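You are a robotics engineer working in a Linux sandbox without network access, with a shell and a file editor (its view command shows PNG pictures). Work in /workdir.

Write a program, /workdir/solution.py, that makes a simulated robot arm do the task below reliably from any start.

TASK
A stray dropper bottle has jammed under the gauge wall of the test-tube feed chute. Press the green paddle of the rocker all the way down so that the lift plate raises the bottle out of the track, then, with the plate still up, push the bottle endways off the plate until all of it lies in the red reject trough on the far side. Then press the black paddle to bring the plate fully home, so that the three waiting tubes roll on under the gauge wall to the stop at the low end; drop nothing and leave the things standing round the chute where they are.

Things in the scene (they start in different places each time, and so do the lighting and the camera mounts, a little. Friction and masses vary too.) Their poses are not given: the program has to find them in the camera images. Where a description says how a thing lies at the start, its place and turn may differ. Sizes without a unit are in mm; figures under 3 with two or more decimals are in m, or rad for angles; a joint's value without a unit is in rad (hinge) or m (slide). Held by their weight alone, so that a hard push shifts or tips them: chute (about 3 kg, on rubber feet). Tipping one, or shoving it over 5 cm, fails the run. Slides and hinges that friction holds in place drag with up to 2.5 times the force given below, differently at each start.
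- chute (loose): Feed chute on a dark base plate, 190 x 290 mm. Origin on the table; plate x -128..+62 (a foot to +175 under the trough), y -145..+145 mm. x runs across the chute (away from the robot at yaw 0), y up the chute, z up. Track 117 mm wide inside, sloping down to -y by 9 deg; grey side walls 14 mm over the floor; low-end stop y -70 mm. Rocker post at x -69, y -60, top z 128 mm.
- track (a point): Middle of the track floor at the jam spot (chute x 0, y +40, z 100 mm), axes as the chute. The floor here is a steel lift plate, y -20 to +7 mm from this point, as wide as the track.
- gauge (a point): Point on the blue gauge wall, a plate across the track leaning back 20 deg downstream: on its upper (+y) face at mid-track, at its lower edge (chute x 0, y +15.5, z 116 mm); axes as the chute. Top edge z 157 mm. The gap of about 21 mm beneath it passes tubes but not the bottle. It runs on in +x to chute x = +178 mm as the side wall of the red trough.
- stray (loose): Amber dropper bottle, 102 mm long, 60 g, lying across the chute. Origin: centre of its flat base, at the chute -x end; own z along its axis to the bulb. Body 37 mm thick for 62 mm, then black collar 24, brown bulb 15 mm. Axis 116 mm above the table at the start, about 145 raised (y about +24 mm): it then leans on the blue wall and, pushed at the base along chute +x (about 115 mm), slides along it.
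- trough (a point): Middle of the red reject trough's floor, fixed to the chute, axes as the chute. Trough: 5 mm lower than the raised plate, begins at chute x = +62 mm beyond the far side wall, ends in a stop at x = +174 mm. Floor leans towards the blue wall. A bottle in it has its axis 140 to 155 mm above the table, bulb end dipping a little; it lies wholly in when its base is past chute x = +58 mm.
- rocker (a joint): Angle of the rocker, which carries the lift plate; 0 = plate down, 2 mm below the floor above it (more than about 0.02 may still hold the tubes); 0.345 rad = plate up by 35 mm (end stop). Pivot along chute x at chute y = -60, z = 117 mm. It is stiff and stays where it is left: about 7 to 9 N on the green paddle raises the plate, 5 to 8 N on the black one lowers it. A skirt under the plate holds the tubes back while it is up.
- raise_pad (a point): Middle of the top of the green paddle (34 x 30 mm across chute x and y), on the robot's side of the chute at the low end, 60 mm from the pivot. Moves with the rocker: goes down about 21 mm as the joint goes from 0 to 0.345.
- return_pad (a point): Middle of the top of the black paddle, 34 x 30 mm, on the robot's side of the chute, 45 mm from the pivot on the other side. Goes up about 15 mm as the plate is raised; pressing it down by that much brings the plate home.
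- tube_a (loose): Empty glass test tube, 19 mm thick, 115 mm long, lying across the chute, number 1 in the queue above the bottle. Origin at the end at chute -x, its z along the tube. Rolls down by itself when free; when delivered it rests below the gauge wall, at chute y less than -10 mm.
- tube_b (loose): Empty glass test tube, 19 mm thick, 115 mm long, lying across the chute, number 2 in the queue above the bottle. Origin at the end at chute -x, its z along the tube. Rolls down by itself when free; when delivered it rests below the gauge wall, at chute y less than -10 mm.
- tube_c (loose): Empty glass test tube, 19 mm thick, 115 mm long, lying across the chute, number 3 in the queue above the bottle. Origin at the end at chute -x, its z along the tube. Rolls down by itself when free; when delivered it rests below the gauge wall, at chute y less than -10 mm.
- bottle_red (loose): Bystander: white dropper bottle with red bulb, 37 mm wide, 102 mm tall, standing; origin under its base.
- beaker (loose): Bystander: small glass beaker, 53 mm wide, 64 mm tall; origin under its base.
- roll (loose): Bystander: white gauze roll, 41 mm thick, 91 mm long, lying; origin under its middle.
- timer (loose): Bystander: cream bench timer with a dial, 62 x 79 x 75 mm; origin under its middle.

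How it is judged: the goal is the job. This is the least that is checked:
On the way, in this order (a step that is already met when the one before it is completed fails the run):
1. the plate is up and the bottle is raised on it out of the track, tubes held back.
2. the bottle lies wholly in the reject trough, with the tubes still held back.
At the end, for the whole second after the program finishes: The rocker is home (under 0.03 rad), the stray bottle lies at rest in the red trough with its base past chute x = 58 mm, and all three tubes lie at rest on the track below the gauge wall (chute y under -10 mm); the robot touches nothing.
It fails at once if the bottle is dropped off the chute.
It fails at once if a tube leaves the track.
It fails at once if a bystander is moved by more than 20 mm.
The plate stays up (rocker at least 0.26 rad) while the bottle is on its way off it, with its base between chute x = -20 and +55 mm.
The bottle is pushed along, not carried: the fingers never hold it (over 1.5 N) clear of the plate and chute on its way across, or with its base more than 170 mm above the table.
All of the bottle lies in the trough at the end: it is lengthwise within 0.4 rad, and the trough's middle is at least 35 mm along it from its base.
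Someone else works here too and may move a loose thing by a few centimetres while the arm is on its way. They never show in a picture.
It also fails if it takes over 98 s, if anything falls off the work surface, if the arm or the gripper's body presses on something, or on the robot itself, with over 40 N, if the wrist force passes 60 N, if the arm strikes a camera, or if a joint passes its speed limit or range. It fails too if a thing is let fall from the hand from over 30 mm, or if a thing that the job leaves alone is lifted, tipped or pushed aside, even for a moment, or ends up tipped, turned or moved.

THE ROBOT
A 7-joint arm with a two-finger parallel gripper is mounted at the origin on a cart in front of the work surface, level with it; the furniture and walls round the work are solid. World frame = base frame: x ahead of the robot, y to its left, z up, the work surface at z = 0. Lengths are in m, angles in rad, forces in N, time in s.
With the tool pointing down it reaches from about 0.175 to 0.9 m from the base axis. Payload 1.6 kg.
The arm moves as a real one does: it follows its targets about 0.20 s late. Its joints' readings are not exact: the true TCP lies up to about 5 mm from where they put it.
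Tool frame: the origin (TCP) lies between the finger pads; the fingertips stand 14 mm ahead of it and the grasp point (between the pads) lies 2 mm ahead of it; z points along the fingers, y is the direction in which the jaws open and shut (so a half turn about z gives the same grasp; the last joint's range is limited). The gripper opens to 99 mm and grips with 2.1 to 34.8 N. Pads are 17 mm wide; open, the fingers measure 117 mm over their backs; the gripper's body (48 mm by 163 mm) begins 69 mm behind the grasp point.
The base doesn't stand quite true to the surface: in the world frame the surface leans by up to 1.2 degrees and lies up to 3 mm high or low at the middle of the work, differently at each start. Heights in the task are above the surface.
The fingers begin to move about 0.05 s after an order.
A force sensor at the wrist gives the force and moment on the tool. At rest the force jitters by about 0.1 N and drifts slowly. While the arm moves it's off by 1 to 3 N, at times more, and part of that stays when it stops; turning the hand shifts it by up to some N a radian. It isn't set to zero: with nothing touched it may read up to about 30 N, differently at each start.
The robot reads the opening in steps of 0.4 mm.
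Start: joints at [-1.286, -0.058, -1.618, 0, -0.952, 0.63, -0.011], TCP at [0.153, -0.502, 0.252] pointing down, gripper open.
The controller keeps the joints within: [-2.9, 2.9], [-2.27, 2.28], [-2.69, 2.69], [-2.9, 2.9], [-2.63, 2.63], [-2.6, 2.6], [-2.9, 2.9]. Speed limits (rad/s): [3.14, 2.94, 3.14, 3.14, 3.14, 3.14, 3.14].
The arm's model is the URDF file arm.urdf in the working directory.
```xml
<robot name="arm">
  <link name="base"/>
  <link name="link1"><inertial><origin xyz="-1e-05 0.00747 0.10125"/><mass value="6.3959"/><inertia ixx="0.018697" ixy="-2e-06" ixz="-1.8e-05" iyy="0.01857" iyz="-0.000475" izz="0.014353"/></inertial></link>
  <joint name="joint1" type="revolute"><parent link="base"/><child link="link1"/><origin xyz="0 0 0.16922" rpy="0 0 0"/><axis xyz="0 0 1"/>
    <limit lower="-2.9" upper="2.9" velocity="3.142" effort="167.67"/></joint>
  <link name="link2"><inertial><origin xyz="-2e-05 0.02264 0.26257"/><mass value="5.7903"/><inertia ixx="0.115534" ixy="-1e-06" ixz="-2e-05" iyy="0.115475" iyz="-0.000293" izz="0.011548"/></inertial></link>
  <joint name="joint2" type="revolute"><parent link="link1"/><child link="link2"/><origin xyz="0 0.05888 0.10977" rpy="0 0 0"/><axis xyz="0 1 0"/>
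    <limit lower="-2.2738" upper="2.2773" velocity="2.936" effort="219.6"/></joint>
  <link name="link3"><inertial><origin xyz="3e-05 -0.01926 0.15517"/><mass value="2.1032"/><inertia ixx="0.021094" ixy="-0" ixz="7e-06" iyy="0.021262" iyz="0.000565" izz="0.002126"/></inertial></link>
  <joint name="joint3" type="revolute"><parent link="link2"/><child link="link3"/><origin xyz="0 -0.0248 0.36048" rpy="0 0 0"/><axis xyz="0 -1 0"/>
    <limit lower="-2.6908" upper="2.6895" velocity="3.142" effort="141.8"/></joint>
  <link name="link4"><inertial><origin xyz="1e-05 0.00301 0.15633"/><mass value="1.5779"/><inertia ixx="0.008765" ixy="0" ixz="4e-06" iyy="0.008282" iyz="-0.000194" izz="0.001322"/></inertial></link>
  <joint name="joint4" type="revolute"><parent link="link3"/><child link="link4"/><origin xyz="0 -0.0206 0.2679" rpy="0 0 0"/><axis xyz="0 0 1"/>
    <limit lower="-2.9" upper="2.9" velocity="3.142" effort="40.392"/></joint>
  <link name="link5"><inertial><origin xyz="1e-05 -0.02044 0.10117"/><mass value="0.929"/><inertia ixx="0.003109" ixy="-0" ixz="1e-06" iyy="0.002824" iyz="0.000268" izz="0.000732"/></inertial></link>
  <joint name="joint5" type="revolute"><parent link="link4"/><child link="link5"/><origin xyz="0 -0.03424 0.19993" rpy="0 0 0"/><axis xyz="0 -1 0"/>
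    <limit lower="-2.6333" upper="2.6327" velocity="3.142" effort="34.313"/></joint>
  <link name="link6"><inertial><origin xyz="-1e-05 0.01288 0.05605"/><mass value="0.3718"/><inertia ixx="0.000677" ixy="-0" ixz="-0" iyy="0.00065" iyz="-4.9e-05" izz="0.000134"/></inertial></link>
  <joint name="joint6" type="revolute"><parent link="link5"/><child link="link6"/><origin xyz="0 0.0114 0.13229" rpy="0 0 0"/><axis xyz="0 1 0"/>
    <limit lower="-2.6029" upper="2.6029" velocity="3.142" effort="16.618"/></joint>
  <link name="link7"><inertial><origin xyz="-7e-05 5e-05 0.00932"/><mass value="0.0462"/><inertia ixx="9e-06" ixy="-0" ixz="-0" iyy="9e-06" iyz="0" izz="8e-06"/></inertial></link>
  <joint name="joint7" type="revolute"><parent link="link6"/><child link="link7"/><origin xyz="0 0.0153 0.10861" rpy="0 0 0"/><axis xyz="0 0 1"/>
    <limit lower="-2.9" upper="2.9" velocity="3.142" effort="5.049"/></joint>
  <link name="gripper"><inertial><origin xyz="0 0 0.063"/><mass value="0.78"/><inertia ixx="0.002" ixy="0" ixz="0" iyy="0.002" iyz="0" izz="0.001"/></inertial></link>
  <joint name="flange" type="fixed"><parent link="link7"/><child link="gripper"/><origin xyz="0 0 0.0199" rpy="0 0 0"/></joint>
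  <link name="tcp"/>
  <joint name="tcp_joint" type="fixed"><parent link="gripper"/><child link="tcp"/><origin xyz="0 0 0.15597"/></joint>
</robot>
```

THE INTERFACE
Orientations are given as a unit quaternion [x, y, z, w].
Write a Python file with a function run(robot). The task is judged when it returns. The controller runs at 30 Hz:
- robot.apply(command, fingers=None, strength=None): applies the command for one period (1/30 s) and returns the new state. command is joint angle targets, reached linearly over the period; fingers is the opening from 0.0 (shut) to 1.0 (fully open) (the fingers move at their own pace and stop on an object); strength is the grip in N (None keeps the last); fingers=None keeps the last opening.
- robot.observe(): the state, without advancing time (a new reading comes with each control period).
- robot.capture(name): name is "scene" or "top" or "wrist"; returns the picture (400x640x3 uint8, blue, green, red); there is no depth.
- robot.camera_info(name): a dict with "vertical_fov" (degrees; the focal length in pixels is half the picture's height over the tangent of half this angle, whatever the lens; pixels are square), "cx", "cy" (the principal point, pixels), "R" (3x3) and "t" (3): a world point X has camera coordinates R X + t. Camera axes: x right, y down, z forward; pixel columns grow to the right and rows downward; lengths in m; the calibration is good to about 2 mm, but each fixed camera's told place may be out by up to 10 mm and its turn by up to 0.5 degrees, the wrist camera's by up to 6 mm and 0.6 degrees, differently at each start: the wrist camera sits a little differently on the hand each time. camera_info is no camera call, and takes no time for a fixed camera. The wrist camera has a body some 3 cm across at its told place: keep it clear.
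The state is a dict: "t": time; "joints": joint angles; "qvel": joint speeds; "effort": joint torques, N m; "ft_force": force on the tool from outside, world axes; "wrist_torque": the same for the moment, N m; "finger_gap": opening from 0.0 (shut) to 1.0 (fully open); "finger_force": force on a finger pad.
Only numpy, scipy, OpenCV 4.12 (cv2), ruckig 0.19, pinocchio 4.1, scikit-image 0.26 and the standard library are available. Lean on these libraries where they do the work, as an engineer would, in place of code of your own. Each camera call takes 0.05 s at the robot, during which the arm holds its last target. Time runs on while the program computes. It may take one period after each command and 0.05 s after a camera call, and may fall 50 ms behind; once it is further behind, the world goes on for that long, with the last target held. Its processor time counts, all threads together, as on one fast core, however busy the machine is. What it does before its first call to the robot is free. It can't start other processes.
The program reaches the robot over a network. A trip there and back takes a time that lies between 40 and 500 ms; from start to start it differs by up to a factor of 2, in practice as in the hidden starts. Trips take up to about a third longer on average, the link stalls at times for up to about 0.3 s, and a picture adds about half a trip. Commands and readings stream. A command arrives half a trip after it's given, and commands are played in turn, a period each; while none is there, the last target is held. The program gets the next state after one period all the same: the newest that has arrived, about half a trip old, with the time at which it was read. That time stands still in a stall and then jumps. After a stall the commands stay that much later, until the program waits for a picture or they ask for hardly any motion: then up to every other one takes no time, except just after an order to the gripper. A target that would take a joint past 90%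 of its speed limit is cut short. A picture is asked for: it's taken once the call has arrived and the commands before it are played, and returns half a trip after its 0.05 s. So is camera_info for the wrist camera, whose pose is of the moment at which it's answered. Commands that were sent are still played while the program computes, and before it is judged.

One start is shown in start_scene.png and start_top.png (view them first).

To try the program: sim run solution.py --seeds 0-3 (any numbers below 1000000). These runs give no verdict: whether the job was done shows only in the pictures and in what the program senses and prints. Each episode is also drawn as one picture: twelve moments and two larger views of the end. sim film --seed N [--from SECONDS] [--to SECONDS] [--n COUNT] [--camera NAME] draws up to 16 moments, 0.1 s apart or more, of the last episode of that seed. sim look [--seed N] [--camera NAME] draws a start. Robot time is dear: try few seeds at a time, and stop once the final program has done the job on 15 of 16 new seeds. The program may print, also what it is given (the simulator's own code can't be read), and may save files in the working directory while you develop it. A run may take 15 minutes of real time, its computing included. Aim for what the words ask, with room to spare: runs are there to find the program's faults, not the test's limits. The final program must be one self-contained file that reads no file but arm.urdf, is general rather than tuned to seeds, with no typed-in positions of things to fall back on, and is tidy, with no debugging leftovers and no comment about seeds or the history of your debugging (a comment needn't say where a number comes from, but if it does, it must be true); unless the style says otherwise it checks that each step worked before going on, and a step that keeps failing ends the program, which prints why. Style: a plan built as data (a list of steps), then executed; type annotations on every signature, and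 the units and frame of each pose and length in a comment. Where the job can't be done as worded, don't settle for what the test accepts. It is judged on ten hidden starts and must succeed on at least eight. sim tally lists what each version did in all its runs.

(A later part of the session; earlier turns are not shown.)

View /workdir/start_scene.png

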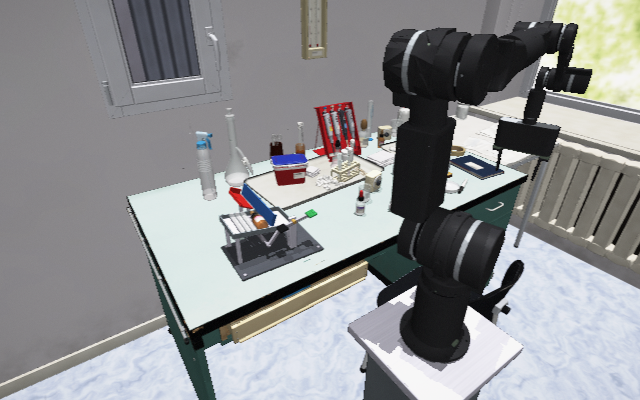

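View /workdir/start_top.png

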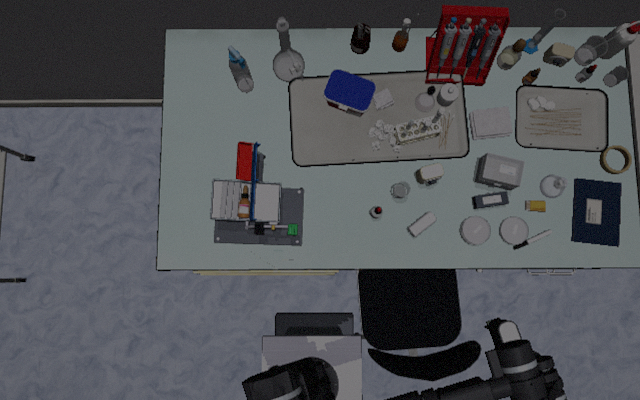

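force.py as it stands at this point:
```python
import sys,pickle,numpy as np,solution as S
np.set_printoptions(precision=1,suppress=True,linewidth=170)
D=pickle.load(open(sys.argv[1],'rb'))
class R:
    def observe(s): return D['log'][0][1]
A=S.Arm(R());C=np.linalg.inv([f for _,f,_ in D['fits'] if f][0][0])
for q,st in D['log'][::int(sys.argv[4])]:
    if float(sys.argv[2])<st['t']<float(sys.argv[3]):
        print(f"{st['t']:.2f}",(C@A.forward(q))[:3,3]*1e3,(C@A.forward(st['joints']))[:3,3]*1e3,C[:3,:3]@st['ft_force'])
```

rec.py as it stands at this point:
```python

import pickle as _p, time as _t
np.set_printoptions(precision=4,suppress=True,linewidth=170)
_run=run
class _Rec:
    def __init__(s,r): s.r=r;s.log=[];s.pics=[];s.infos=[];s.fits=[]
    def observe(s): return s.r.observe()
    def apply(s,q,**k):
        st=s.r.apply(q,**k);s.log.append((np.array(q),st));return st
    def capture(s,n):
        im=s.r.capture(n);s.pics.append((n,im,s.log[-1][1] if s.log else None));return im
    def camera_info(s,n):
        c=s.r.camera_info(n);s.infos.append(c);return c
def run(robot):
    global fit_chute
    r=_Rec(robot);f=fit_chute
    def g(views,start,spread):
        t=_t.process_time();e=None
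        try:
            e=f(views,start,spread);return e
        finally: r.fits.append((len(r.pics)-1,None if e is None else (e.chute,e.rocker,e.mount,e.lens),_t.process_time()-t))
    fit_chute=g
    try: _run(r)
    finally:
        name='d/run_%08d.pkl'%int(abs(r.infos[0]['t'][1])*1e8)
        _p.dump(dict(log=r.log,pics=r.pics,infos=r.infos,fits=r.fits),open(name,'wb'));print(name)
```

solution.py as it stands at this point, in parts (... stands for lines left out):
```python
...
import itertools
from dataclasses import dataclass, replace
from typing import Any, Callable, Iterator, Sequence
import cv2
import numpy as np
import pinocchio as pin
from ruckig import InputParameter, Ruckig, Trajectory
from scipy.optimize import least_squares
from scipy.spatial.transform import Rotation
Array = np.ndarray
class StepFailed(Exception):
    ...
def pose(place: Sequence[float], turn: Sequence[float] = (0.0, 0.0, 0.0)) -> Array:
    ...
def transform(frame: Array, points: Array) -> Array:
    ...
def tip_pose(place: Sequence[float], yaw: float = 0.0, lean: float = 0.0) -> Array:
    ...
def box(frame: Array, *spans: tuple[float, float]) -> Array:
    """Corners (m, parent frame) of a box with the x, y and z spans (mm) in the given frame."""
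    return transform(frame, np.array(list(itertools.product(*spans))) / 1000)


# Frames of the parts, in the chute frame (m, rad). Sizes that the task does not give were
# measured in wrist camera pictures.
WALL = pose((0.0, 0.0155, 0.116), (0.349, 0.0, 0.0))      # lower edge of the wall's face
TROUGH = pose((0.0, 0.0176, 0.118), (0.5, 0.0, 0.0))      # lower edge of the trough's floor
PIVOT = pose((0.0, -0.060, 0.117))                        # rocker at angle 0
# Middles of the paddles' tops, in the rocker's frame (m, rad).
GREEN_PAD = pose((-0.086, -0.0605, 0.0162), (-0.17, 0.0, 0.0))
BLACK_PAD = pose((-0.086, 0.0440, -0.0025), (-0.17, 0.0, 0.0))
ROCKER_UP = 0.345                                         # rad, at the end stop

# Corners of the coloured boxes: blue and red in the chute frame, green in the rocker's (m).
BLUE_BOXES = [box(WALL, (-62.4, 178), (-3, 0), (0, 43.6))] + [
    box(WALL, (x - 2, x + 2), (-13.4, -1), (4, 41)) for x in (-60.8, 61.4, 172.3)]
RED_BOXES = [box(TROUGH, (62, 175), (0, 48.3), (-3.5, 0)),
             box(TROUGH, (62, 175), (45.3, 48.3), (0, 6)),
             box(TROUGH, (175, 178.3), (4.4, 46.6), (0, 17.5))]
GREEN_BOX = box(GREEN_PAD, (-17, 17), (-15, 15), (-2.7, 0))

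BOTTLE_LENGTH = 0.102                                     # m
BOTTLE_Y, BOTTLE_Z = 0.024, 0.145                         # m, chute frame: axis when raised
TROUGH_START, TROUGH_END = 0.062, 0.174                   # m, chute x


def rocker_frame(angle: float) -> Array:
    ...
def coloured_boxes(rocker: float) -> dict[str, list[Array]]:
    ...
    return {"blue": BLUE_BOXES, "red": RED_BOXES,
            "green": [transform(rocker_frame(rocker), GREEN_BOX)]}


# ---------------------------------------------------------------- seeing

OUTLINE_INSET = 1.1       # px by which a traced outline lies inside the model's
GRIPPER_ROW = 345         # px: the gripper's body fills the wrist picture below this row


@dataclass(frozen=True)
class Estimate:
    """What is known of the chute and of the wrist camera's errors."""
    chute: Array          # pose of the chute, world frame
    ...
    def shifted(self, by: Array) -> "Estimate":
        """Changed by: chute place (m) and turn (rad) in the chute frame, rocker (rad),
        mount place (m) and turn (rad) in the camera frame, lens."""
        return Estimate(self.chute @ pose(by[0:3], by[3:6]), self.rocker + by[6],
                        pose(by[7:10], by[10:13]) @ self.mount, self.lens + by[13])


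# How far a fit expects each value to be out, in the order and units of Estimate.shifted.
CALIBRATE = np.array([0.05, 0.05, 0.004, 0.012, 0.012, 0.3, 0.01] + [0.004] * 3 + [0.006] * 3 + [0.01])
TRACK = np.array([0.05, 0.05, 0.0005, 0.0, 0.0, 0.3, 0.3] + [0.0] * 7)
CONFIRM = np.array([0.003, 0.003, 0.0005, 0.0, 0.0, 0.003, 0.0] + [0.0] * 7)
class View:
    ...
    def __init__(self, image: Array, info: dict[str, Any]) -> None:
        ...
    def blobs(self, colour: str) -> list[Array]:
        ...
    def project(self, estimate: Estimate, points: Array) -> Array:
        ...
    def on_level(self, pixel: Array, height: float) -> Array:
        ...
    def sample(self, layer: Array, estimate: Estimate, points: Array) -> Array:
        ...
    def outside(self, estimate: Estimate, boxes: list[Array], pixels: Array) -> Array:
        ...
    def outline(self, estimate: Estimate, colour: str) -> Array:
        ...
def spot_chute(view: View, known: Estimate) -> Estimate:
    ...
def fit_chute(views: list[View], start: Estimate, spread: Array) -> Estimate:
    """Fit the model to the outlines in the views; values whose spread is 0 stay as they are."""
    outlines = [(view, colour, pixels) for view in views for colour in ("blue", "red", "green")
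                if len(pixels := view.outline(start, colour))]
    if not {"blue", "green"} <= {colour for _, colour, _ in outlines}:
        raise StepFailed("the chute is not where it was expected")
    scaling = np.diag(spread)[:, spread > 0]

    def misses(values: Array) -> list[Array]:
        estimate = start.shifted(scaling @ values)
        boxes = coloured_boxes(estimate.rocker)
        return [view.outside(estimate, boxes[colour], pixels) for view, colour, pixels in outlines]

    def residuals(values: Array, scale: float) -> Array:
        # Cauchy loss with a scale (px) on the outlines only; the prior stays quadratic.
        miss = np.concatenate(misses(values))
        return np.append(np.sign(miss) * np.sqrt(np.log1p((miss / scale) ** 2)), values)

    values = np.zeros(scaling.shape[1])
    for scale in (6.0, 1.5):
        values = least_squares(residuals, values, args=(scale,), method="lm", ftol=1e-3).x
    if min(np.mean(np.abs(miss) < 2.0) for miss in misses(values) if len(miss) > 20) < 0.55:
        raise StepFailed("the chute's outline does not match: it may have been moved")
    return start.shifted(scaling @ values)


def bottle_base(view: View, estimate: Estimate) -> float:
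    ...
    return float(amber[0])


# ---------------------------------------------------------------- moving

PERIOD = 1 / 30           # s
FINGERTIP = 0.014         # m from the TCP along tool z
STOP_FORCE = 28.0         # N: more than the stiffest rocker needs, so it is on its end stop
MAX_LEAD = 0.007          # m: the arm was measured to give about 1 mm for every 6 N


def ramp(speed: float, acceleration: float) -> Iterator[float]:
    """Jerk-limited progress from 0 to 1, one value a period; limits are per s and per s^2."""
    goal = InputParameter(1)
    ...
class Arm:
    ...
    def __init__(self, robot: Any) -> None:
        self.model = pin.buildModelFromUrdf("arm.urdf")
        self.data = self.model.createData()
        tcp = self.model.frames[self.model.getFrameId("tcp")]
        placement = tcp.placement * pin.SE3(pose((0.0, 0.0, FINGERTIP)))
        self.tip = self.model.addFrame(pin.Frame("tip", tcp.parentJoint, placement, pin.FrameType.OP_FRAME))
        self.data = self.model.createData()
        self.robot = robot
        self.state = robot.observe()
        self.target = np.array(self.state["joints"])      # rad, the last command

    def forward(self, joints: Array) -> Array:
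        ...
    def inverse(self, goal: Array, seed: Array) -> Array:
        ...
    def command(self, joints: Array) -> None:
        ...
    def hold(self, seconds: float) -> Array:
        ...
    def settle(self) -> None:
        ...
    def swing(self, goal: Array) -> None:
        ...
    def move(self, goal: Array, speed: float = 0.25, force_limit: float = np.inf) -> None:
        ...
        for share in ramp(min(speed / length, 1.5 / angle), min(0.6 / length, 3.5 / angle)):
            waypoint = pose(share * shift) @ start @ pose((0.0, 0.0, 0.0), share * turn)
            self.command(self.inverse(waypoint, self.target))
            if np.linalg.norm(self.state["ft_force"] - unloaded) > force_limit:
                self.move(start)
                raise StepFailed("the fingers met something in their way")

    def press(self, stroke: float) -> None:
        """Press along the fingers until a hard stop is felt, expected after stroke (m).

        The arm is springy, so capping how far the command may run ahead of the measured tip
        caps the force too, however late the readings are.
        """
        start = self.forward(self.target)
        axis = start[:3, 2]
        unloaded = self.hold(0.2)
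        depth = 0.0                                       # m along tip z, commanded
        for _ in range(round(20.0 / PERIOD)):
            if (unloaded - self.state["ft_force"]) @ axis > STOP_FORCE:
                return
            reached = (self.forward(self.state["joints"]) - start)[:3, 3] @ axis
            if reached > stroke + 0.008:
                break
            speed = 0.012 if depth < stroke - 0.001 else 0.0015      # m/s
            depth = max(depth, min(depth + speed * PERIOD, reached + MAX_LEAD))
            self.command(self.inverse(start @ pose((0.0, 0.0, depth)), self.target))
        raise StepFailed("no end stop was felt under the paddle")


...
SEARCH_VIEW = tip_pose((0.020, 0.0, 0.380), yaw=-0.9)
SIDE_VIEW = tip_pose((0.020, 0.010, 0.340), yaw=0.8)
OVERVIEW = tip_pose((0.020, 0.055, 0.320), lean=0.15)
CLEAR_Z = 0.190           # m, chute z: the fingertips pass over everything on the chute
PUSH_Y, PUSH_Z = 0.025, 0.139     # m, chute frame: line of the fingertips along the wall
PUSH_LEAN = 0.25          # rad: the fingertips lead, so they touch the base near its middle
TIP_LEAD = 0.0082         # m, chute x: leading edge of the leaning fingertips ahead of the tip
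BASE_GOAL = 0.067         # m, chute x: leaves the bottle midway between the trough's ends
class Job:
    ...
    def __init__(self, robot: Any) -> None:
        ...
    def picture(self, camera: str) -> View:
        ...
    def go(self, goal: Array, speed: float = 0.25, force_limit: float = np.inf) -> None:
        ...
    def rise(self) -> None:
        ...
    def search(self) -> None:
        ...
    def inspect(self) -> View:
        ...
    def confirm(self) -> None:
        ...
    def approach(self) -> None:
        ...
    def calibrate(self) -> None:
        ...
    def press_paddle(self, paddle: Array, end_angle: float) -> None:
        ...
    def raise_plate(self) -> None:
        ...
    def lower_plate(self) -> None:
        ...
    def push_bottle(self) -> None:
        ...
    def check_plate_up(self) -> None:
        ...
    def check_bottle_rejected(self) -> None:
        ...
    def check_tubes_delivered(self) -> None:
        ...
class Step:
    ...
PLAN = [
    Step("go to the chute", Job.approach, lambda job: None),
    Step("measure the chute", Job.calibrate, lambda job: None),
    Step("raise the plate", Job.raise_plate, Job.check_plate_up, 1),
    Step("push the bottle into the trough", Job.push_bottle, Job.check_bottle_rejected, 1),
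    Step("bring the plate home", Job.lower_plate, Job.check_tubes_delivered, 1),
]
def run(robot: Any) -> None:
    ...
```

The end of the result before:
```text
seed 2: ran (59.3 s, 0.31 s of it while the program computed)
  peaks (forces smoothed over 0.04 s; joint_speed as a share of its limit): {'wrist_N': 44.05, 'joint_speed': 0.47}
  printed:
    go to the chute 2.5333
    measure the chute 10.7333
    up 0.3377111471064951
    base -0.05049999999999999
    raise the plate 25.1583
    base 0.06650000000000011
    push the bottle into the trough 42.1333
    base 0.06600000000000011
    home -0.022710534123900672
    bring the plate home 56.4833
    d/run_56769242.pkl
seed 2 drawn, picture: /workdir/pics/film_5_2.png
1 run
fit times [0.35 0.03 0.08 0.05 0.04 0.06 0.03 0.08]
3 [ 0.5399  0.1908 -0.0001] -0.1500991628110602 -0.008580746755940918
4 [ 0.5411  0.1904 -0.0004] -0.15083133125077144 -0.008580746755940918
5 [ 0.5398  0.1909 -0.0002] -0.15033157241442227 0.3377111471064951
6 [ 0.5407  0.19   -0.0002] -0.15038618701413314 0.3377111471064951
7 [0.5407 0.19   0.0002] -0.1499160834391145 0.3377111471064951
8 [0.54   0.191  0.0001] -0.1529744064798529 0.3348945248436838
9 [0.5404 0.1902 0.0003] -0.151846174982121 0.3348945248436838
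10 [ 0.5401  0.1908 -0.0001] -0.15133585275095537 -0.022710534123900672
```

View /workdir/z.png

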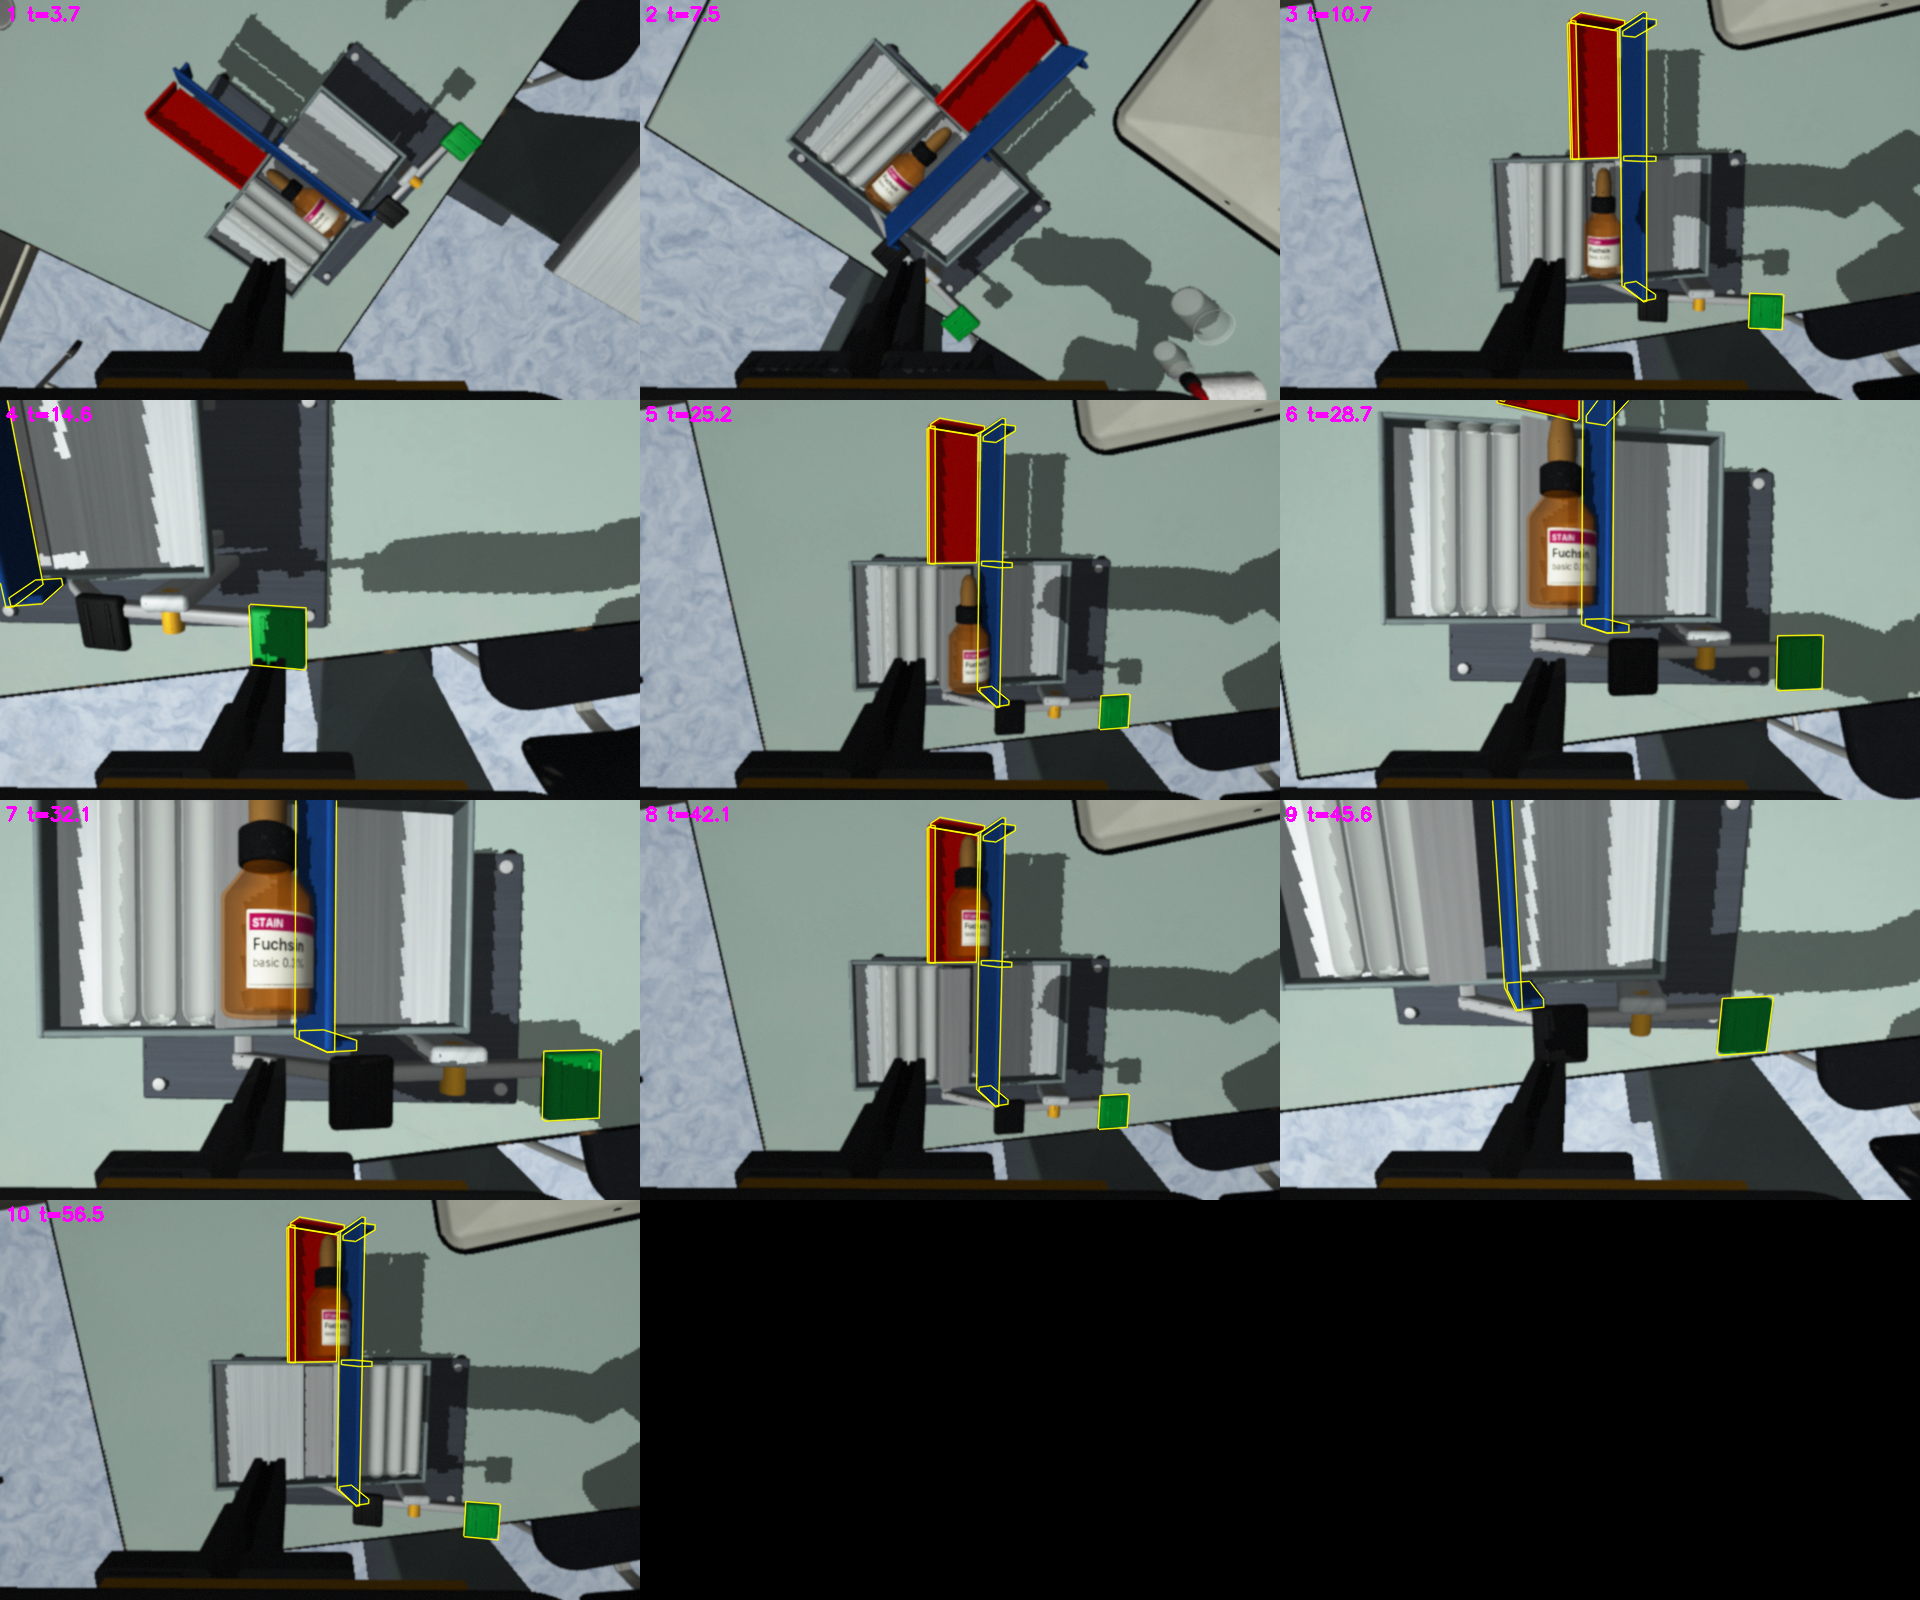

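```bash
cd /workdir; python3 force.py d/run_56769242.pkl 16 23.5 5; echo;  python3 force.py d/run_56769242.pkl 32 40 8; echo; python3 force.py d/run_56769242.pkl 47.5 54.5 5
```

```text
16.17 [ -85.6 -121.4  164.1] [ -86.  -121.4  175. ] [-0.3 -0.5 -7.8]
16.24 [ -85.2 -121.5  154.3] [ -86.  -121.4  175. ] [-0.2 -0.5 -7.9]
16.50 [ -84.9 -121.5  145.2] [ -86.  -121.4  174.8] [ 0.  -0.8 -7.8]
16.67 [ -84.8 -121.5  143.5] [ -86.1 -121.6  171.5] [-0.6 -0.5 -8.6]
16.79 [ -84.8 -121.5  143.5] [ -85.5 -121.6  166.8] [-0.6 -1.2 -7.8]
16.89 [ -84.8 -121.5  143.5] [ -85.4 -121.8  161.3] [-0.9 -1.5 -6.6]
17.17 [ -84.8 -121.5  143.5] [ -85.3 -121.8  146.4] [-1.4 -1.  -7.8]
17.33 [ -84.8 -121.5  143.5] [ -85.  -121.6  143.9] [-0.4 -0.3 -8. ]
17.49 [ -84.8 -121.5  143.5] [ -84.7 -121.5  143.8] [-0.3 -0.7 -7.9]
17.66 [ -84.8 -121.5  142.3] [ -84.7 -121.5  143.6] [-0.4 -0.7 -8. ]
17.79 [ -84.8 -121.5  140.3] [ -84.8 -121.5  143.6] [-0.4 -0.8 -7.8]
17.88 [ -84.8 -121.5  138.3] [ -84.8 -121.5  143.6] [-0.3 -0.7 -8. ]
18.13 [ -84.8 -121.5  136.5] [ -84.8 -121.5  143.5] [-0.3 -0.5 -7.9]
18.32 [ -84.8 -121.5  135.8] [ -84.7 -121.5  142.4] [ 0.4 -0.4 -7.8]
18.48 [ -84.8 -121.5  133.9] [ -84.8 -121.6  140.8] [-1.6 -1.2 -0. ]
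18.62 [ -84.8 -121.5  133.4] [ -84.8 -121.6  140.1] [-2.  -3.7  1.5]
18.77 [ -84.8 -121.5  131.9] [ -84.8 -122.   138.6] [-1.4 -4.2  1.6]
18.97 [ -84.8 -121.5  130.3] [ -84.8 -122.4  136.7] [-1.8 -5.1  1.3]
19.16 [ -84.8 -121.5  129.7] [ -84.8 -122.8  135.1] [-1.8 -6.   1.4]
19.30 [ -84.8 -121.5  127.7] [ -84.8 -122.9  134.2] [-1.5 -6.6  1.6]
19.49 [ -84.8 -121.5  126.4] [ -84.8 -123.1  133.3] [-1.7 -7.   1. ]
19.64 [ -84.8 -121.5  125.4] [ -84.8 -123.2  132.3] [-1.4 -7.5  1.3]
19.71 [ -84.8 -121.5  125. ] [ -84.8 -123.3  131.7] [-1.6 -7.8  1.6]
20.00 [ -84.8 -121.5  123.4] [ -84.7 -123.6  128.9] [-1.4 -8.6  1.2]
20.11 [ -84.8 -121.5  121.4] [ -84.7 -123.7  127.9] [-1.4 -8.2  1.3]
20.25 [ -84.8 -121.5  120.2] [ -84.7 -123.7  127. ] [-1.3 -8.2  1.8]
20.50 [ -84.8 -121.5  119.4] [ -84.7 -123.7  125.9] [-1.8 -8.4  2.2]
20.66 [ -84.8 -121.5  117.7] [ -84.7 -123.8  124.4] [-1.5 -8.6  2.6]
20.78 [ -84.8 -121.5  116.3] [ -84.7 -123.8  122.9] [-1.5 -8.8  2.1]
20.94 [ -84.8 -121.5  114.8] [ -84.7 -123.9  121.6] [-1.5 -9.2  1.7]
21.16 [ -84.8 -121.5  113.5] [ -84.6 -123.9  120.2] [-1.6 -8.6  1.4]
21.33 [ -84.8 -121.5  112.2] [ -84.6 -123.8  118.6] [-2.3 -8.3  6.3]
21.50 [ -84.8 -121.5  111.9] [ -84.6 -123.8  118.4] [-4.2 -9.6 14. ]
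21.66 [ -84.8 -121.5  111.7] [ -84.6 -123.8  118.2] [ -6.1 -10.3  21.3]
21.82 [ -84.8 -121.5  115.2] [ -84.5 -123.8  118. ] [ -7.6 -10.8  27.9]
21.98 [ -84.8 -121.5  133.5] [ -84.5 -123.8  117.9] [ -8.8 -11.3  31.8]
22.16 [ -84.8 -121.5  162.5] [ -84.5 -123.8  117.8] [ -9.7 -11.6  33.5]
22.31 [ -84.8 -121.5  183.9] [ -84.5 -123.8  117.8] [ -9.4 -11.3  33.6]
22.50 [ -84.8 -121.5  189.7] [ -84.5 -122.2  120.5] [-0.1 -0.6 -9. ]
22.66 [ -84.  -120.2  190.7] [ -85.9 -121.1  137.9] [-0.3 -1.6 -8.4]
22.81 [ -77.5 -109.4  198.7] [ -83.9 -120.3  163.9] [-0.3 -1.1 -7.7]
22.99 [-63.9 -86.8 215.4] [ -84.2 -121.   182.4] [-1.1 -1.4 -8.3]
23.13 [-46.1 -57.2 237.1] [ -84.6 -121.3  187.7] [-0.8 -0.9 -7.2]
23.31 [-28.2 -27.4 259.1] [ -83.5 -119.3  191.2] [-0.1 -0.9 -7.7]
23.45 [-10.2   2.4 281.1] [ -77.7 -109.7  198.8] [-0.  -1.  -6.7]

32.07 [-75.8  24.3 139. ] [-76.   24.2 139.4] [-0.6 -0.7 -7.7]
33.55 [-71.2  24.3 139. ] [-75.8  24.3 139. ] [-0.5 -0.4 -7.4]
33.75 [-63.3  24.3 139. ] [-75.8  24.3 139. ] [-0.5 -0.6 -7.7]
34.08 [-55.3  24.3 139. ] [-74.3  24.4 138.5] [-0.5 -0.  -7. ]
34.37 [-47.3  24.3 139.1] [-66.4  24.3 138.8] [-1.2 -0.3 -6.9]
34.63 [-39.4  24.3 139.1] [-58.5  24.3 139. ] [-0.8 -0.  -7.8]
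34.81 [-31.4  24.3 139.1] [-53.4  24.3 139. ] [-0.4 -0.8 -7.1]
35.12 [-23.5  24.3 139.1] [-45.8  24.3 139.2] [-1.1 -0.8 -8. ]
35.42 [-15.5  24.3 139.2] [-36.6  24.4 139.1] [-1.6 -0.2 -7.4]
35.71 [ -7.6  24.3 139.2] [-28.2  24.4 139.1] [-1.  -0.2 -8. ]
35.97 [  0.4  24.3 139.2] [-20.5  24.4 139.2] [-1.2 -0.4 -7.6]
36.17 [  8.4  24.3 139.2] [-14.3  24.4 139.2] [-1.3  0.5 -7.8]
36.48 [ 16.3  24.3 139.3] [ -5.1  24.4 139.2] [-1.4 -0.9 -7. ]
36.72 [ 24.3  24.3 139.3] [  1.9  24.3 139.2] [-1.  -0.3 -7.6]
37.04 [ 32.2  24.3 139.3] [ 11.6  24.3 139.3] [-0.7  0.3 -6.9]
37.31 [ 40.2  24.3 139.4] [ 19.6  24.3 139.3] [-0.5 -0.1 -7.2]
37.54 [ 48.2  24.3 139.4] [ 26.5  24.3 139.3] [-1.4 -0.6 -7.5]
37.81 [ 56.1  24.3 139.4] [ 34.5  24.3 139.3] [-0.5 -0.2 -7.9]
38.10 [ 59.7  24.3 139.4] [ 42.1  24.3 139.3] [-0.9 -0.7 -8. ]
38.33 [ 59.7  24.3 139.4] [ 47.3  24.4 139.6] [-1.3 -0.5 -7.4]
38.61 [ 59.7  24.3 139.4] [ 55.6  24.3 139.3] [-0.7 -0.1 -7.8]
38.92 [ 59.7  24.3 139.4] [ 59.4  24.3 139.3] [-0.8 -0.4 -7.5]
39.12 [ 51.3  24.3 139.4] [ 59.6  24.3 139.5] [-0.6 -0.7 -7.7]
39.38 [ 49.7  24.3 141.2] [ 59.7  24.4 139.5] [-0.8 -0.6 -7.5]
39.67 [ 49.7  24.3 169.5] [ 56.3  24.3 139.3] [ 0.1 -1.5 -8.1]
39.98 [ 49.7  24.3 190.2] [ 50.1  24.5 140.5] [-0.3 -0.6 -7.9]

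47.62 [-85.5 -17.1 139.5] [-85.8 -16.5 170.2] [-0.8 -0.6 -7.7]
47.77 [-85.5 -17.1 139.5] [-85.9 -17.  160.9] [-1.  -0.7 -8.2]
47.99 [-85.5 -17.1 139.5] [-85.5 -17.3 148.7] [-0.4 -1.1 -8.3]
48.17 [-85.5 -17.1 139.5] [-85.8 -17.5 141.2] [-0.3 -0.9 -8. ]
48.30 [-85.5 -17.1 139.5] [-85.5 -17.2 140. ] [-0.4 -0.5 -7.8]
48.48 [-85.5 -17.1 139.5] [-85.4 -17.  139.8] [-0.5 -0.6 -8.1]
48.64 [-85.5 -17.1 137.9] [-85.4 -17.1 139.7] [-0.3 -0.6 -7.7]
48.78 [-85.5 -17.1 135.9] [-85.4 -17.1 139.7] [-0.6 -0.6 -7.9]
48.97 [-85.5 -17.1 133.9] [-85.5 -17.1 139.6] [-0.4 -0.6 -7.9]
49.16 [-85.5 -17.1 132.3] [-85.4 -17.1 139.1] [-0.5 -0.3 -7.8]
49.32 [-85.5 -17.1 130.8] [-85.5 -17.1 137.4] [-0.4 -0.3 -8. ]
49.48 [-85.5 -17.1 128.9] [-85.5 -17.1 135.5] [-0.4 -0.7 -8.4]
49.65 [-85.5 -17.1 127.1] [-85.5 -17.1 133.7] [-0.5  0.  -6.3]
49.79 [-85.5 -17.1 126.4] [-85.5 -17.  133.3] [-2.  -1.  -1.7]
49.99 [-85.5 -17.1 125.1] [-85.5 -16.7 131.6] [-2.2 -0.3 -0.5]
50.14 [-85.5 -17.1 123.2] [-85.4 -16.4 130. ] [-1.9  0.3 -1.3]
50.33 [-85.5 -17.1 121.6] [-85.4 -16.1 128.2] [-2.3  0.7 -0.8]
50.43 [-85.5 -17.1 120.7] [-85.4 -16.1 127.7] [-2.3  1.  -1.4]
50.58 [-85.5 -17.1 120.3] [-85.4 -16.  127.1] [-2.4  1.  -0.8]
50.82 [-85.5 -17.1 118.7] [-85.4 -15.9 125.3] [-3.2  1.1  1. ]
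50.98 [-85.5 -17.1 117.2] [-85.3 -15.8 123.8] [-3.   1.2  1.2]
51.12 [-85.5 -17.1 115.8] [-85.3 -15.7 122.6] [-2.7  1.8  0.4]
51.33 [-85.5 -17.1 115.6] [-85.3 -15.7 121.4] [-3.   1.7  0.5]
51.45 [-85.5 -17.1 115.3] [-85.3 -15.7 120.5] [-3.1  1.4  0.8]
51.67 [-85.5 -17.1 115.1] [-85.3 -15.8 118.6] [-2.6  0.5  1.4]
51.79 [-85.5 -17.1 114.8] [-85.3 -15.8 118.3] [-4.   0.7  7.4]
51.98 [-85.5 -17.1 114.6] [-85.3 -15.8 118.2] [-4.5  0.   8.8]
52.12 [-85.5 -17.1 114.3] [-85.3 -15.8 118.2] [-4.7 -0.  10. ]
52.33 [-85.5 -17.1 114.1] [-85.3 -15.8 118.2] [-5.1 -0.1 11.6]
52.49 [-85.5 -17.1 113.8] [-85.2 -15.8 118.1] [-5.6 -0.4 12.9]
52.61 [-85.5 -17.1 113.6] [-85.2 -15.8 118.1] [-5.9 -0.7 13.5]
52.80 [-85.5 -17.1 113.3] [-85.2 -15.7 118.1] [-6.  -1.  15.2]
53.00 [-85.5 -17.1 113.1] [-85.2 -15.7 118. ] [-6.3 -1.1 16.9]
53.12 [-85.5 -17.1 112.8] [-85.2 -15.7 118. ] [-6.5 -1.2 17.7]
53.33 [-85.5 -17.1 112.6] [-85.2 -15.7 118. ] [-7.1 -1.4 19.9]
53.49 [-85.5 -17.1 113.3] [-85.2 -15.7 117.9] [-7.4 -1.7 20.7]
53.58 [-85.5 -17.1 125. ] [-85.2 -15.7 117.9] [-7.5 -1.6 21.3]
53.83 [-85.5 -17.1 151.5] [-85.2 -15.7 117.9] [-8.1 -1.9 23.3]
53.98 [-85.5 -17.1 177.9] [-85.2 -15.7 117.8] [-8.2 -2.2 24. ]
54.12 [-85.5 -17.1 189.7] [-85.3 -15.7 118.3] [-3.8 -0.9  4. ]
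54.32 [-85.4 -17.  190.6] [-87.2 -17.  131.7] [ 0.5 -2.2 -9.7]
54.49 [-80.5 -13.7 196.6] [-84.8 -16.2 162.2] [-1.1 -0.7 -8.6]
```

```bash
cd /workdir; python3 - <<'E'
s=open('solution.py').read()
a=s.index('    def press(self');
s=s[:a]+'''    def press(self, gap: float, stroke: float) -> Array:
        """Press a paddle gap (m) ahead of the fingers through its stroke (m), onto its end stop.

        Returns the measured tip pose at the stop. The arm is springy, so capping how far the
        command may run ahead of the measured tip caps the force, however late the readings are.
        """
        start = self.forward(self.target)
        axis = start[:3, 2]
        unloaded = self.hold(0.2)
        depth, touched = 0.0, False                       # m along tip z, commanded
        for _ in range(round(15.0 / PERIOD)):
            load = (unloaded - self.state["ft_force"]) @ axis
            tip = self.forward(self.state["joints"])
            reached = (tip - start)[:3, 3] @ axis         # m along tip z, measured
            if load > STOP_FORCE:
                return tip
            if load > TOUCH_FORCE and not touched:
                gap, touched = reached, True
            if reached > gap + stroke + 0.008:
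                break
            speed = 0.012 if depth < gap + stroke else 0.0015        # m/s
            depth = max(depth, min(depth + speed * PERIOD, reached + MAX_LEAD))
            self.command(self.inverse(start @ pose((0.0, 0.0, depth)), self.target))
        raise StepFailed("no end stop was felt under the paddle")


# ---------------------------------------------------------------- the job

# Tip poses in the chute frame (m, rad).
SEARCH_VIEW = tip_pose((0.020, 0.0, 0.380), yaw=-0.9)
SIDE_VIEW = tip_pose((0.020, 0.010, 0.340), yaw=0.8)
OVERVIEW = tip_pose((0.020, 0.055, 0.320), lean=0.15)
CLEAR_Z = 0.185           # m, chute z: the fingertips pass over everything on the chute
PRESS_GAP = 0.012         # m above a paddle, where pressing begins
PUSH_Y, PUSH_Z = 0.025, 0.140     # m, chute frame: line of the fingertips along the wall
PUSH_LEAN = 0.25          # rad: the fingertips lead, so they touch the base near its middle
TIP_EDGE = 0.0082         # m, chute x: leading edge of the leaning fingertips ahead of the tip
BASE_GOAL = 0.067         # m, chute x: leaves the bottle midway between the trough's ends
BUMP_FORCE = 8.0          # N: far more than it takes to slide the bottle


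class Job:
    """The robot and what it knows, with the actions and checks that the plan is made of."""

    def __init__(self, robot: Any) -> None:
        self.robot = robot
        self.arm = Arm(robot)
        self.known = Estimate(np.eye(4), 0.0, np.eye(4), 0.0)
        self.base_x = np.nan  # m, chute x of the bottle's base
        self.overreach = 0.0  # m, tip z: how much further the fingers reach than the camera implies

    # Looking and going.

    def picture(self, camera: str) -> View:
        """A picture taken with the arm at rest."""
        self.arm.settle()
        return View(self.robot.capture(camera), self.robot.camera_info(camera))

    def go(self, goal: Array, speed: float = 0.25, force_limit: float = np.inf) -> None:
        """Go straight to a tip pose (chute frame); speed in m/s, force_limit in N."""
        self.arm.move(self.known.chute @ goal @ pose((0.0, 0.0, -self.overreach)), speed, force_limit)

    def rise(self) -> None:
        """Take the fingertips straight up until they are clear of the chute."""
        here = self.arm.forward(self.arm.target)          # tip pose, world frame
        lift = self.known.chute[2, 3] + CLEAR_Z - here[2, 3]          # m
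        if lift > 0.002:
            self.arm.move(pose((0.0, 0.0, lift)) @ here)

    def search(self) -> None:
        """Find the chute afresh in a wide view, keeping the known lean of the table."""
        self.go(SEARCH_VIEW)
        view = self.picture("wrist")
        offset = np.linalg.inv(self.known.chute) @ spot_chute(view, self.known).chute  # chute frame
        slide = pose((*offset[:2, 3], 0.0), (0.0, 0.0, np.arctan2(offset[1, 0], offset[0, 0])))
        self.known = fit_chute([view], replace(self.known, chute=self.known.chute @ slide), TRACK)

    def track(self) -> View:
        """Measure the chute and the rocker from the overview pose."""
        self.go(OVERVIEW)
        view = self.picture("wrist")
        self.known = fit_chute([view], self.known, TRACK)
        return view

    def inspect(self) -> View:
        """Withdraw and get a centred, measured overview, following the chute if it was moved."""
        self.rise()
        before = self.known
        try:
            view = self.track()
            if self.known.distance(before) < MOVED:
                return view
        except StepFailed:
            self.search()
        return self.track()

    def confirm(self) -> None:
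        """Make sure from close by that the chute is still in its place, and refine that place."""
        seen = fit_chute([self.picture("wrist")], self.known, CONFIRM)
        if seen.distance(self.known) > MOVED:
            raise StepFailed("the chute has been moved")
        self.known = seen

    # Actions.

    def approach(self) -> None:
        """Spot the chute with the top camera and bring the wrist camera over it."""
        self.known = spot_chute(self.picture("top"), self.known)
        self.arm.swing(self.known.chute @ SEARCH_VIEW)

    def calibrate(self) -> None:
        """Fit the chute and the wrist camera's mount together, to views from three sides."""
        self.go(SEARCH_VIEW)
        views = [self.picture("wrist")]
        self.known = spot_chute(views[0], replace(self.known, rocker=0.0, mount=np.eye(4), lens=0.0))
        for goal in (SIDE_VIEW, OVERVIEW):
            self.go(goal)
            views.append(self.picture("wrist"))
        self.known = fit_chute(views, self.known, CALIBRATE)

    def press_paddle(self, paddle: Array, end_angle: float) -> float:
        """Press a paddle (point in the rocker's frame, m) until the rocker is at end_angle (rad).

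        Returns how far (m, chute z) the measured tip stopped above the expected height.
        """
        top = transform(rocker_frame(self.known.rocker), paddle)      # m, chute frame
        end = transform(rocker_frame(end_angle), paddle)              # m, chute frame
        x, y = (top[:2] + end[:2]) / 2
        self.go(tip_pose((x, y + 0.030, CLEAR_Z)))        # aside, so that the wall is in view too
        self.confirm()
        self.go(tip_pose((x, y, top[2] + PRESS_GAP)), speed=0.08)
        self.arm.settle()
        stop = self.arm.press(PRESS_GAP, top[2] - end[2])             # tip pose, world frame
        height = (np.linalg.inv(self.known.chute) @ stop)[2, 3] - end[2]
        if abs(height) > 0.012:
            raise StepFailed(f"the fingers stopped {1000 * height:+.0f} mm from the paddle's end stop")
        return height

    def raise_plate(self) -> None:
        """Press the green paddle all the way down; its stop also gauges the fingertips' height."""
        self.overreach = self.press_paddle(GREEN_PAD, ROCKER_UP)

    def push_bottle(self) -> None:
        """Come down behind the bottle's base and slide it along the wall into the trough."""
        behind = self.base_x - TIP_EDGE - 0.018           # m, chute x
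        end = BASE_GOAL - TIP_EDGE                        # m, chute x
        self.go(tip_pose((behind, PUSH_Y, CLEAR_Z), lean=PUSH_LEAN))
        self.confirm()
        self.go(tip_pose((behind, PUSH_Y, PUSH_Z), lean=PUSH_LEAN), 0.05, BUMP_FORCE)
        self.confirm()
        self.go(tip_pose((end, PUSH_Y, PUSH_Z), lean=PUSH_LEAN), 0.03, BUMP_FORCE)
        self.arm.hold(0.3)
        self.go(tip_pose((end - 0.010, PUSH_Y, PUSH_Z), lean=PUSH_LEAN), 0.05)

    def lower_plate(self) -> None:
        """Press the black paddle all the way down."""
        self.press_paddle(BLACK_PAD, 0.0)

    # Checks.

    def check_arrived(self) -> None:
        """The arm has come to rest where it was sent."""
        self.arm.settle()

    def check_calibration(self) -> None:
        """The fitted errors of the wrist camera are of a size that it can have."""
        mount = self.known.mount
        if np.linalg.norm(mount[:3, 3]) > 0.014 or np.linalg.norm(pin.log3(mount[:3, :3])) > 0.03:
            raise StepFailed("the views of the chute disagree")

    def check_plate_up(self) -> None:
        """The rocker is at its upper stop and the bottle lies raised along the wall."""
        view = self.inspect()
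        if self.known.rocker < ROCKER_UP - ROCKER_TOLERANCE:
            raise StepFailed(f"the rocker is only at {self.known.rocker:.2f} rad")
        self.base_x = bottle_base(view, self.known)

    def check_bottle_rejected(self) -> None:
        """The whole bottle lies in the trough."""
        self.base_x = bottle_base(self.inspect(), self.known)
        if self.base_x < TROUGH_START:
            raise StepFailed(f"the bottle's base is only at chute x = {1000 * self.base_x:.0f} mm")

    def check_delivered(self) -> None:
        """The rocker is home, the tubes are at the low end and the bottle is still in the trough."""
        view = self.inspect()
        if self.known.rocker > ROCKER_TOLERANCE:
            raise StepFailed(f"the rocker is still at {self.known.rocker:.2f} rad")
        if bottle_base(view, self.known) < TROUGH_START:
            raise StepFailed("the bottle is no longer wholly in the trough")


@dataclass(frozen=True)
class Step:
    """One step of the plan; its functions raise StepFailed when things are not right."""
    name: str
    act: Callable[[Job], None]
    check: Callable[[Job], None]
    before_retry: Callable[[Job], object]


PLAN = [
    Step("go to the chute", Job.approach, Job.check_arrived, Job.rise),
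    Step("measure the chute", Job.calibrate, Job.check_calibration, Job.rise),
    Step("raise the plate", Job.raise_plate, Job.check_plate_up, Job.inspect),
    Step("push the bottle into the trough", Job.push_bottle, Job.check_bottle_rejected, Job.check_plate_up),
    Step("bring the plate home", Job.lower_plate, Job.check_delivered, Job.inspect),
]
TRIES = 3


def carry_out(step: Step, job: Job) -> bool:
    """Try a step until its check passes; False if it keeps failing."""
    for attempt in range(TRIES):
        try:
            if attempt:
                step.before_retry(job)
            step.act(job)
            step.check(job)
            return True
        except StepFailed as failure:
            print(f"{step.name}, try {attempt + 1}: {failure}")
    return False


def run(robot: Any) -> None:
    """Carry out the plan, stopping clear of the chute at a step that keeps failing."""
    job = Job(robot)
    for step in PLAN:
        if not carry_out(step, job):
            print(f"Stopped: could not {step.name}.")
            job.rise()
            return
    print("Done: the bottle is in the trough, the plate is home and the tubes are delivered.")
'''
s=s.replace("STOP_FORCE = 28.0 ","TOUCH_FORCE = 3.5         # N: above the sensor's error, below what moves a paddle\nSTOP_FORCE = 28.0 ")
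s=s.replace('''# Middles of the paddles' tops, in the rocker's frame (m, rad).
GREEN_PAD = pose((-0.086, -0.0605, 0.0162), (-0.17, 0.0, 0.0))
BLACK_PAD = pose((-0.086, 0.0440, -0.0025), (-0.17, 0.0, 0.0))
ROCKER_UP = 0.345                                         # rad, at the end stop
''','''# Where the tip is when it rests on the middle of a paddle, in the rocker's frame (m).
GREEN_PAD = np.array([-0.086, -0.0605, 0.0200])
BLACK_PAD = np.array([-0.086, 0.0440, -0.0010])
ROCKER_UP = 0.345                                         # rad, at the end stop
ROCKER_TOLERANCE = 0.04                                   # rad, for the angle as a picture shows it
''').replace("GREEN_BOX = box(GREEN_PAD,","GREEN_BOX = box(pose((-0.086, -0.0605, 0.0162), (-0.17, 0.0, 0.0)),")
s=s.replace('''self.lens + by[13])
''','''self.lens + by[13])

    def distance(self, other: "Estimate") -> float:
        """Largest gap (m) between the places of the paddle and the trough's end in two estimates."""
        ends = np.array([[-0.086, -0.120, 0.130], [0.174, 0.030, 0.130]])           # m, chute frame
        return np.linalg.norm(transform(self.chute, ends) - transform(other.chute, ends), axis=1).max()
''').replace("GRIPPER_ROW = 345 ","MOVED = 0.005             # m: two estimates further apart than this mean the chute was moved\nGRIPPER_ROW = 345 ")
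s=s.replace('''    if min(np.mean(np.abs(miss) < 2.0) for miss in misses(values) if len(miss) > 20) < 0.55:
        raise StepFailed("the chute's outline does not match: it may have been moved")
''','''    for miss in misses(values):
        # Things in front may cut into a patch, but none of it can lie outside the model.
        if len(miss) > 20 and (np.mean(miss > 2.5) > 0.2 or np.mean(np.abs(miss) < 2.0) < 0.3):
            raise StepFailed("the chute's outline does not match: it may have been moved")
''')
s=s.replace('''        self.data = self.model.createData()
        tcp =''','''        tcp =''')
open('solution.py','w').write(s)
r=open('rec.py').read()
r=r.replace("    try: _run(r)\n","""    pp=Job.press_paddle;bb=bottle_base
    def p2(self,*a):
        h=pp(self,*a);print('stop height %.1f'%(h*1e3));return h
    def b2(v,e):
        x=bb(v,e);print('base %.1f rocker %.3f'%(x*1e3,e.rocker));return x
    Job.press_paddle=p2;bottle_base=b2
    try: _run(r)
""").replace("global fit_chute","global fit_chute,bottle_base")
open('rec.py','w').write(r)
E
cat solution.py rec.py > dev.py; sim run dev.py --seeds 3-6
```

```text
seed 3: ran (33.51 s, 0.23 s of it while the program computed)
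  peaks (forces smoothed over 0.04 s; joint_speed as a share of its limit): {'wrist_N': 1.0, 'joint_speed': 0.46}
  printed:
    raise the plate, try 1: the chute's outline does not match: it may have been moved
    raise the plate, try 2: the chute's outline does not match: it may have been moved
    raise the plate, try 3: the chute's outline does not match: it may have been moved
    Stopped: could not raise the plate.
    d/run_55839652.pkl
seed 4: ran (60.63 s, 0.47 s of it while the program computed)
  peaks (forces smoothed over 0.04 s; joint_speed as a share of its limit): {'wrist_N': 33.13, 'joint_speed': 0.47}
  printed:
    stop height 0.8
    base -55.0 rocker 0.359
    base 65.5 rocker 0.358
    stop height 2.1
    base 66.0 rocker 0.001
    Done: the bottle is in the trough, the plate is home and the tubes are delivered.
    d/run_58118486.pkl
seed 5: ran (55.16 s, 0.23 s of it while the program computed)
  peaks (forces smoothed over 0.04 s; joint_speed as a share of its limit): {'wrist_N': 33.0, 'joint_speed': 0.47}
  printed:
    stop height 2.2
    base -54.5 rocker 0.361
    base 66.5 rocker 0.365
    stop height 3.0
    base 66.5 rocker 0.006
    Done: the bottle is in the trough, the plate is home and the tubes are delivered.
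    d/run_56923215.pkl
seed 6: ran (59.62 s, 0.24 s of it while the program computed)
  peaks (forces smoothed over 0.04 s; joint_speed as a share of its limit): {'wrist_N': 33.68, 'joint_speed': 0.48}
  printed:
    stop height 0.1
    base -46.5 rocker 0.365
    base 65.0 rocker 0.365
    stop height 0.9
    base 65.5 rocker 0.018
    Done: the bottle is in the trough, the plate is home and the tubes are delivered.
    d/run_55754517.pkl
seed 3 drawn, picture: /workdir/pics/film_9_3.png
seed 4 drawn, picture: /workdir/pics/film_9_4.png
seed 5 drawn, picture: /workdir/pics/film_9_5.png
seed 6 drawn, picture: /workdir/pics/film_9_6.png
4 run
```

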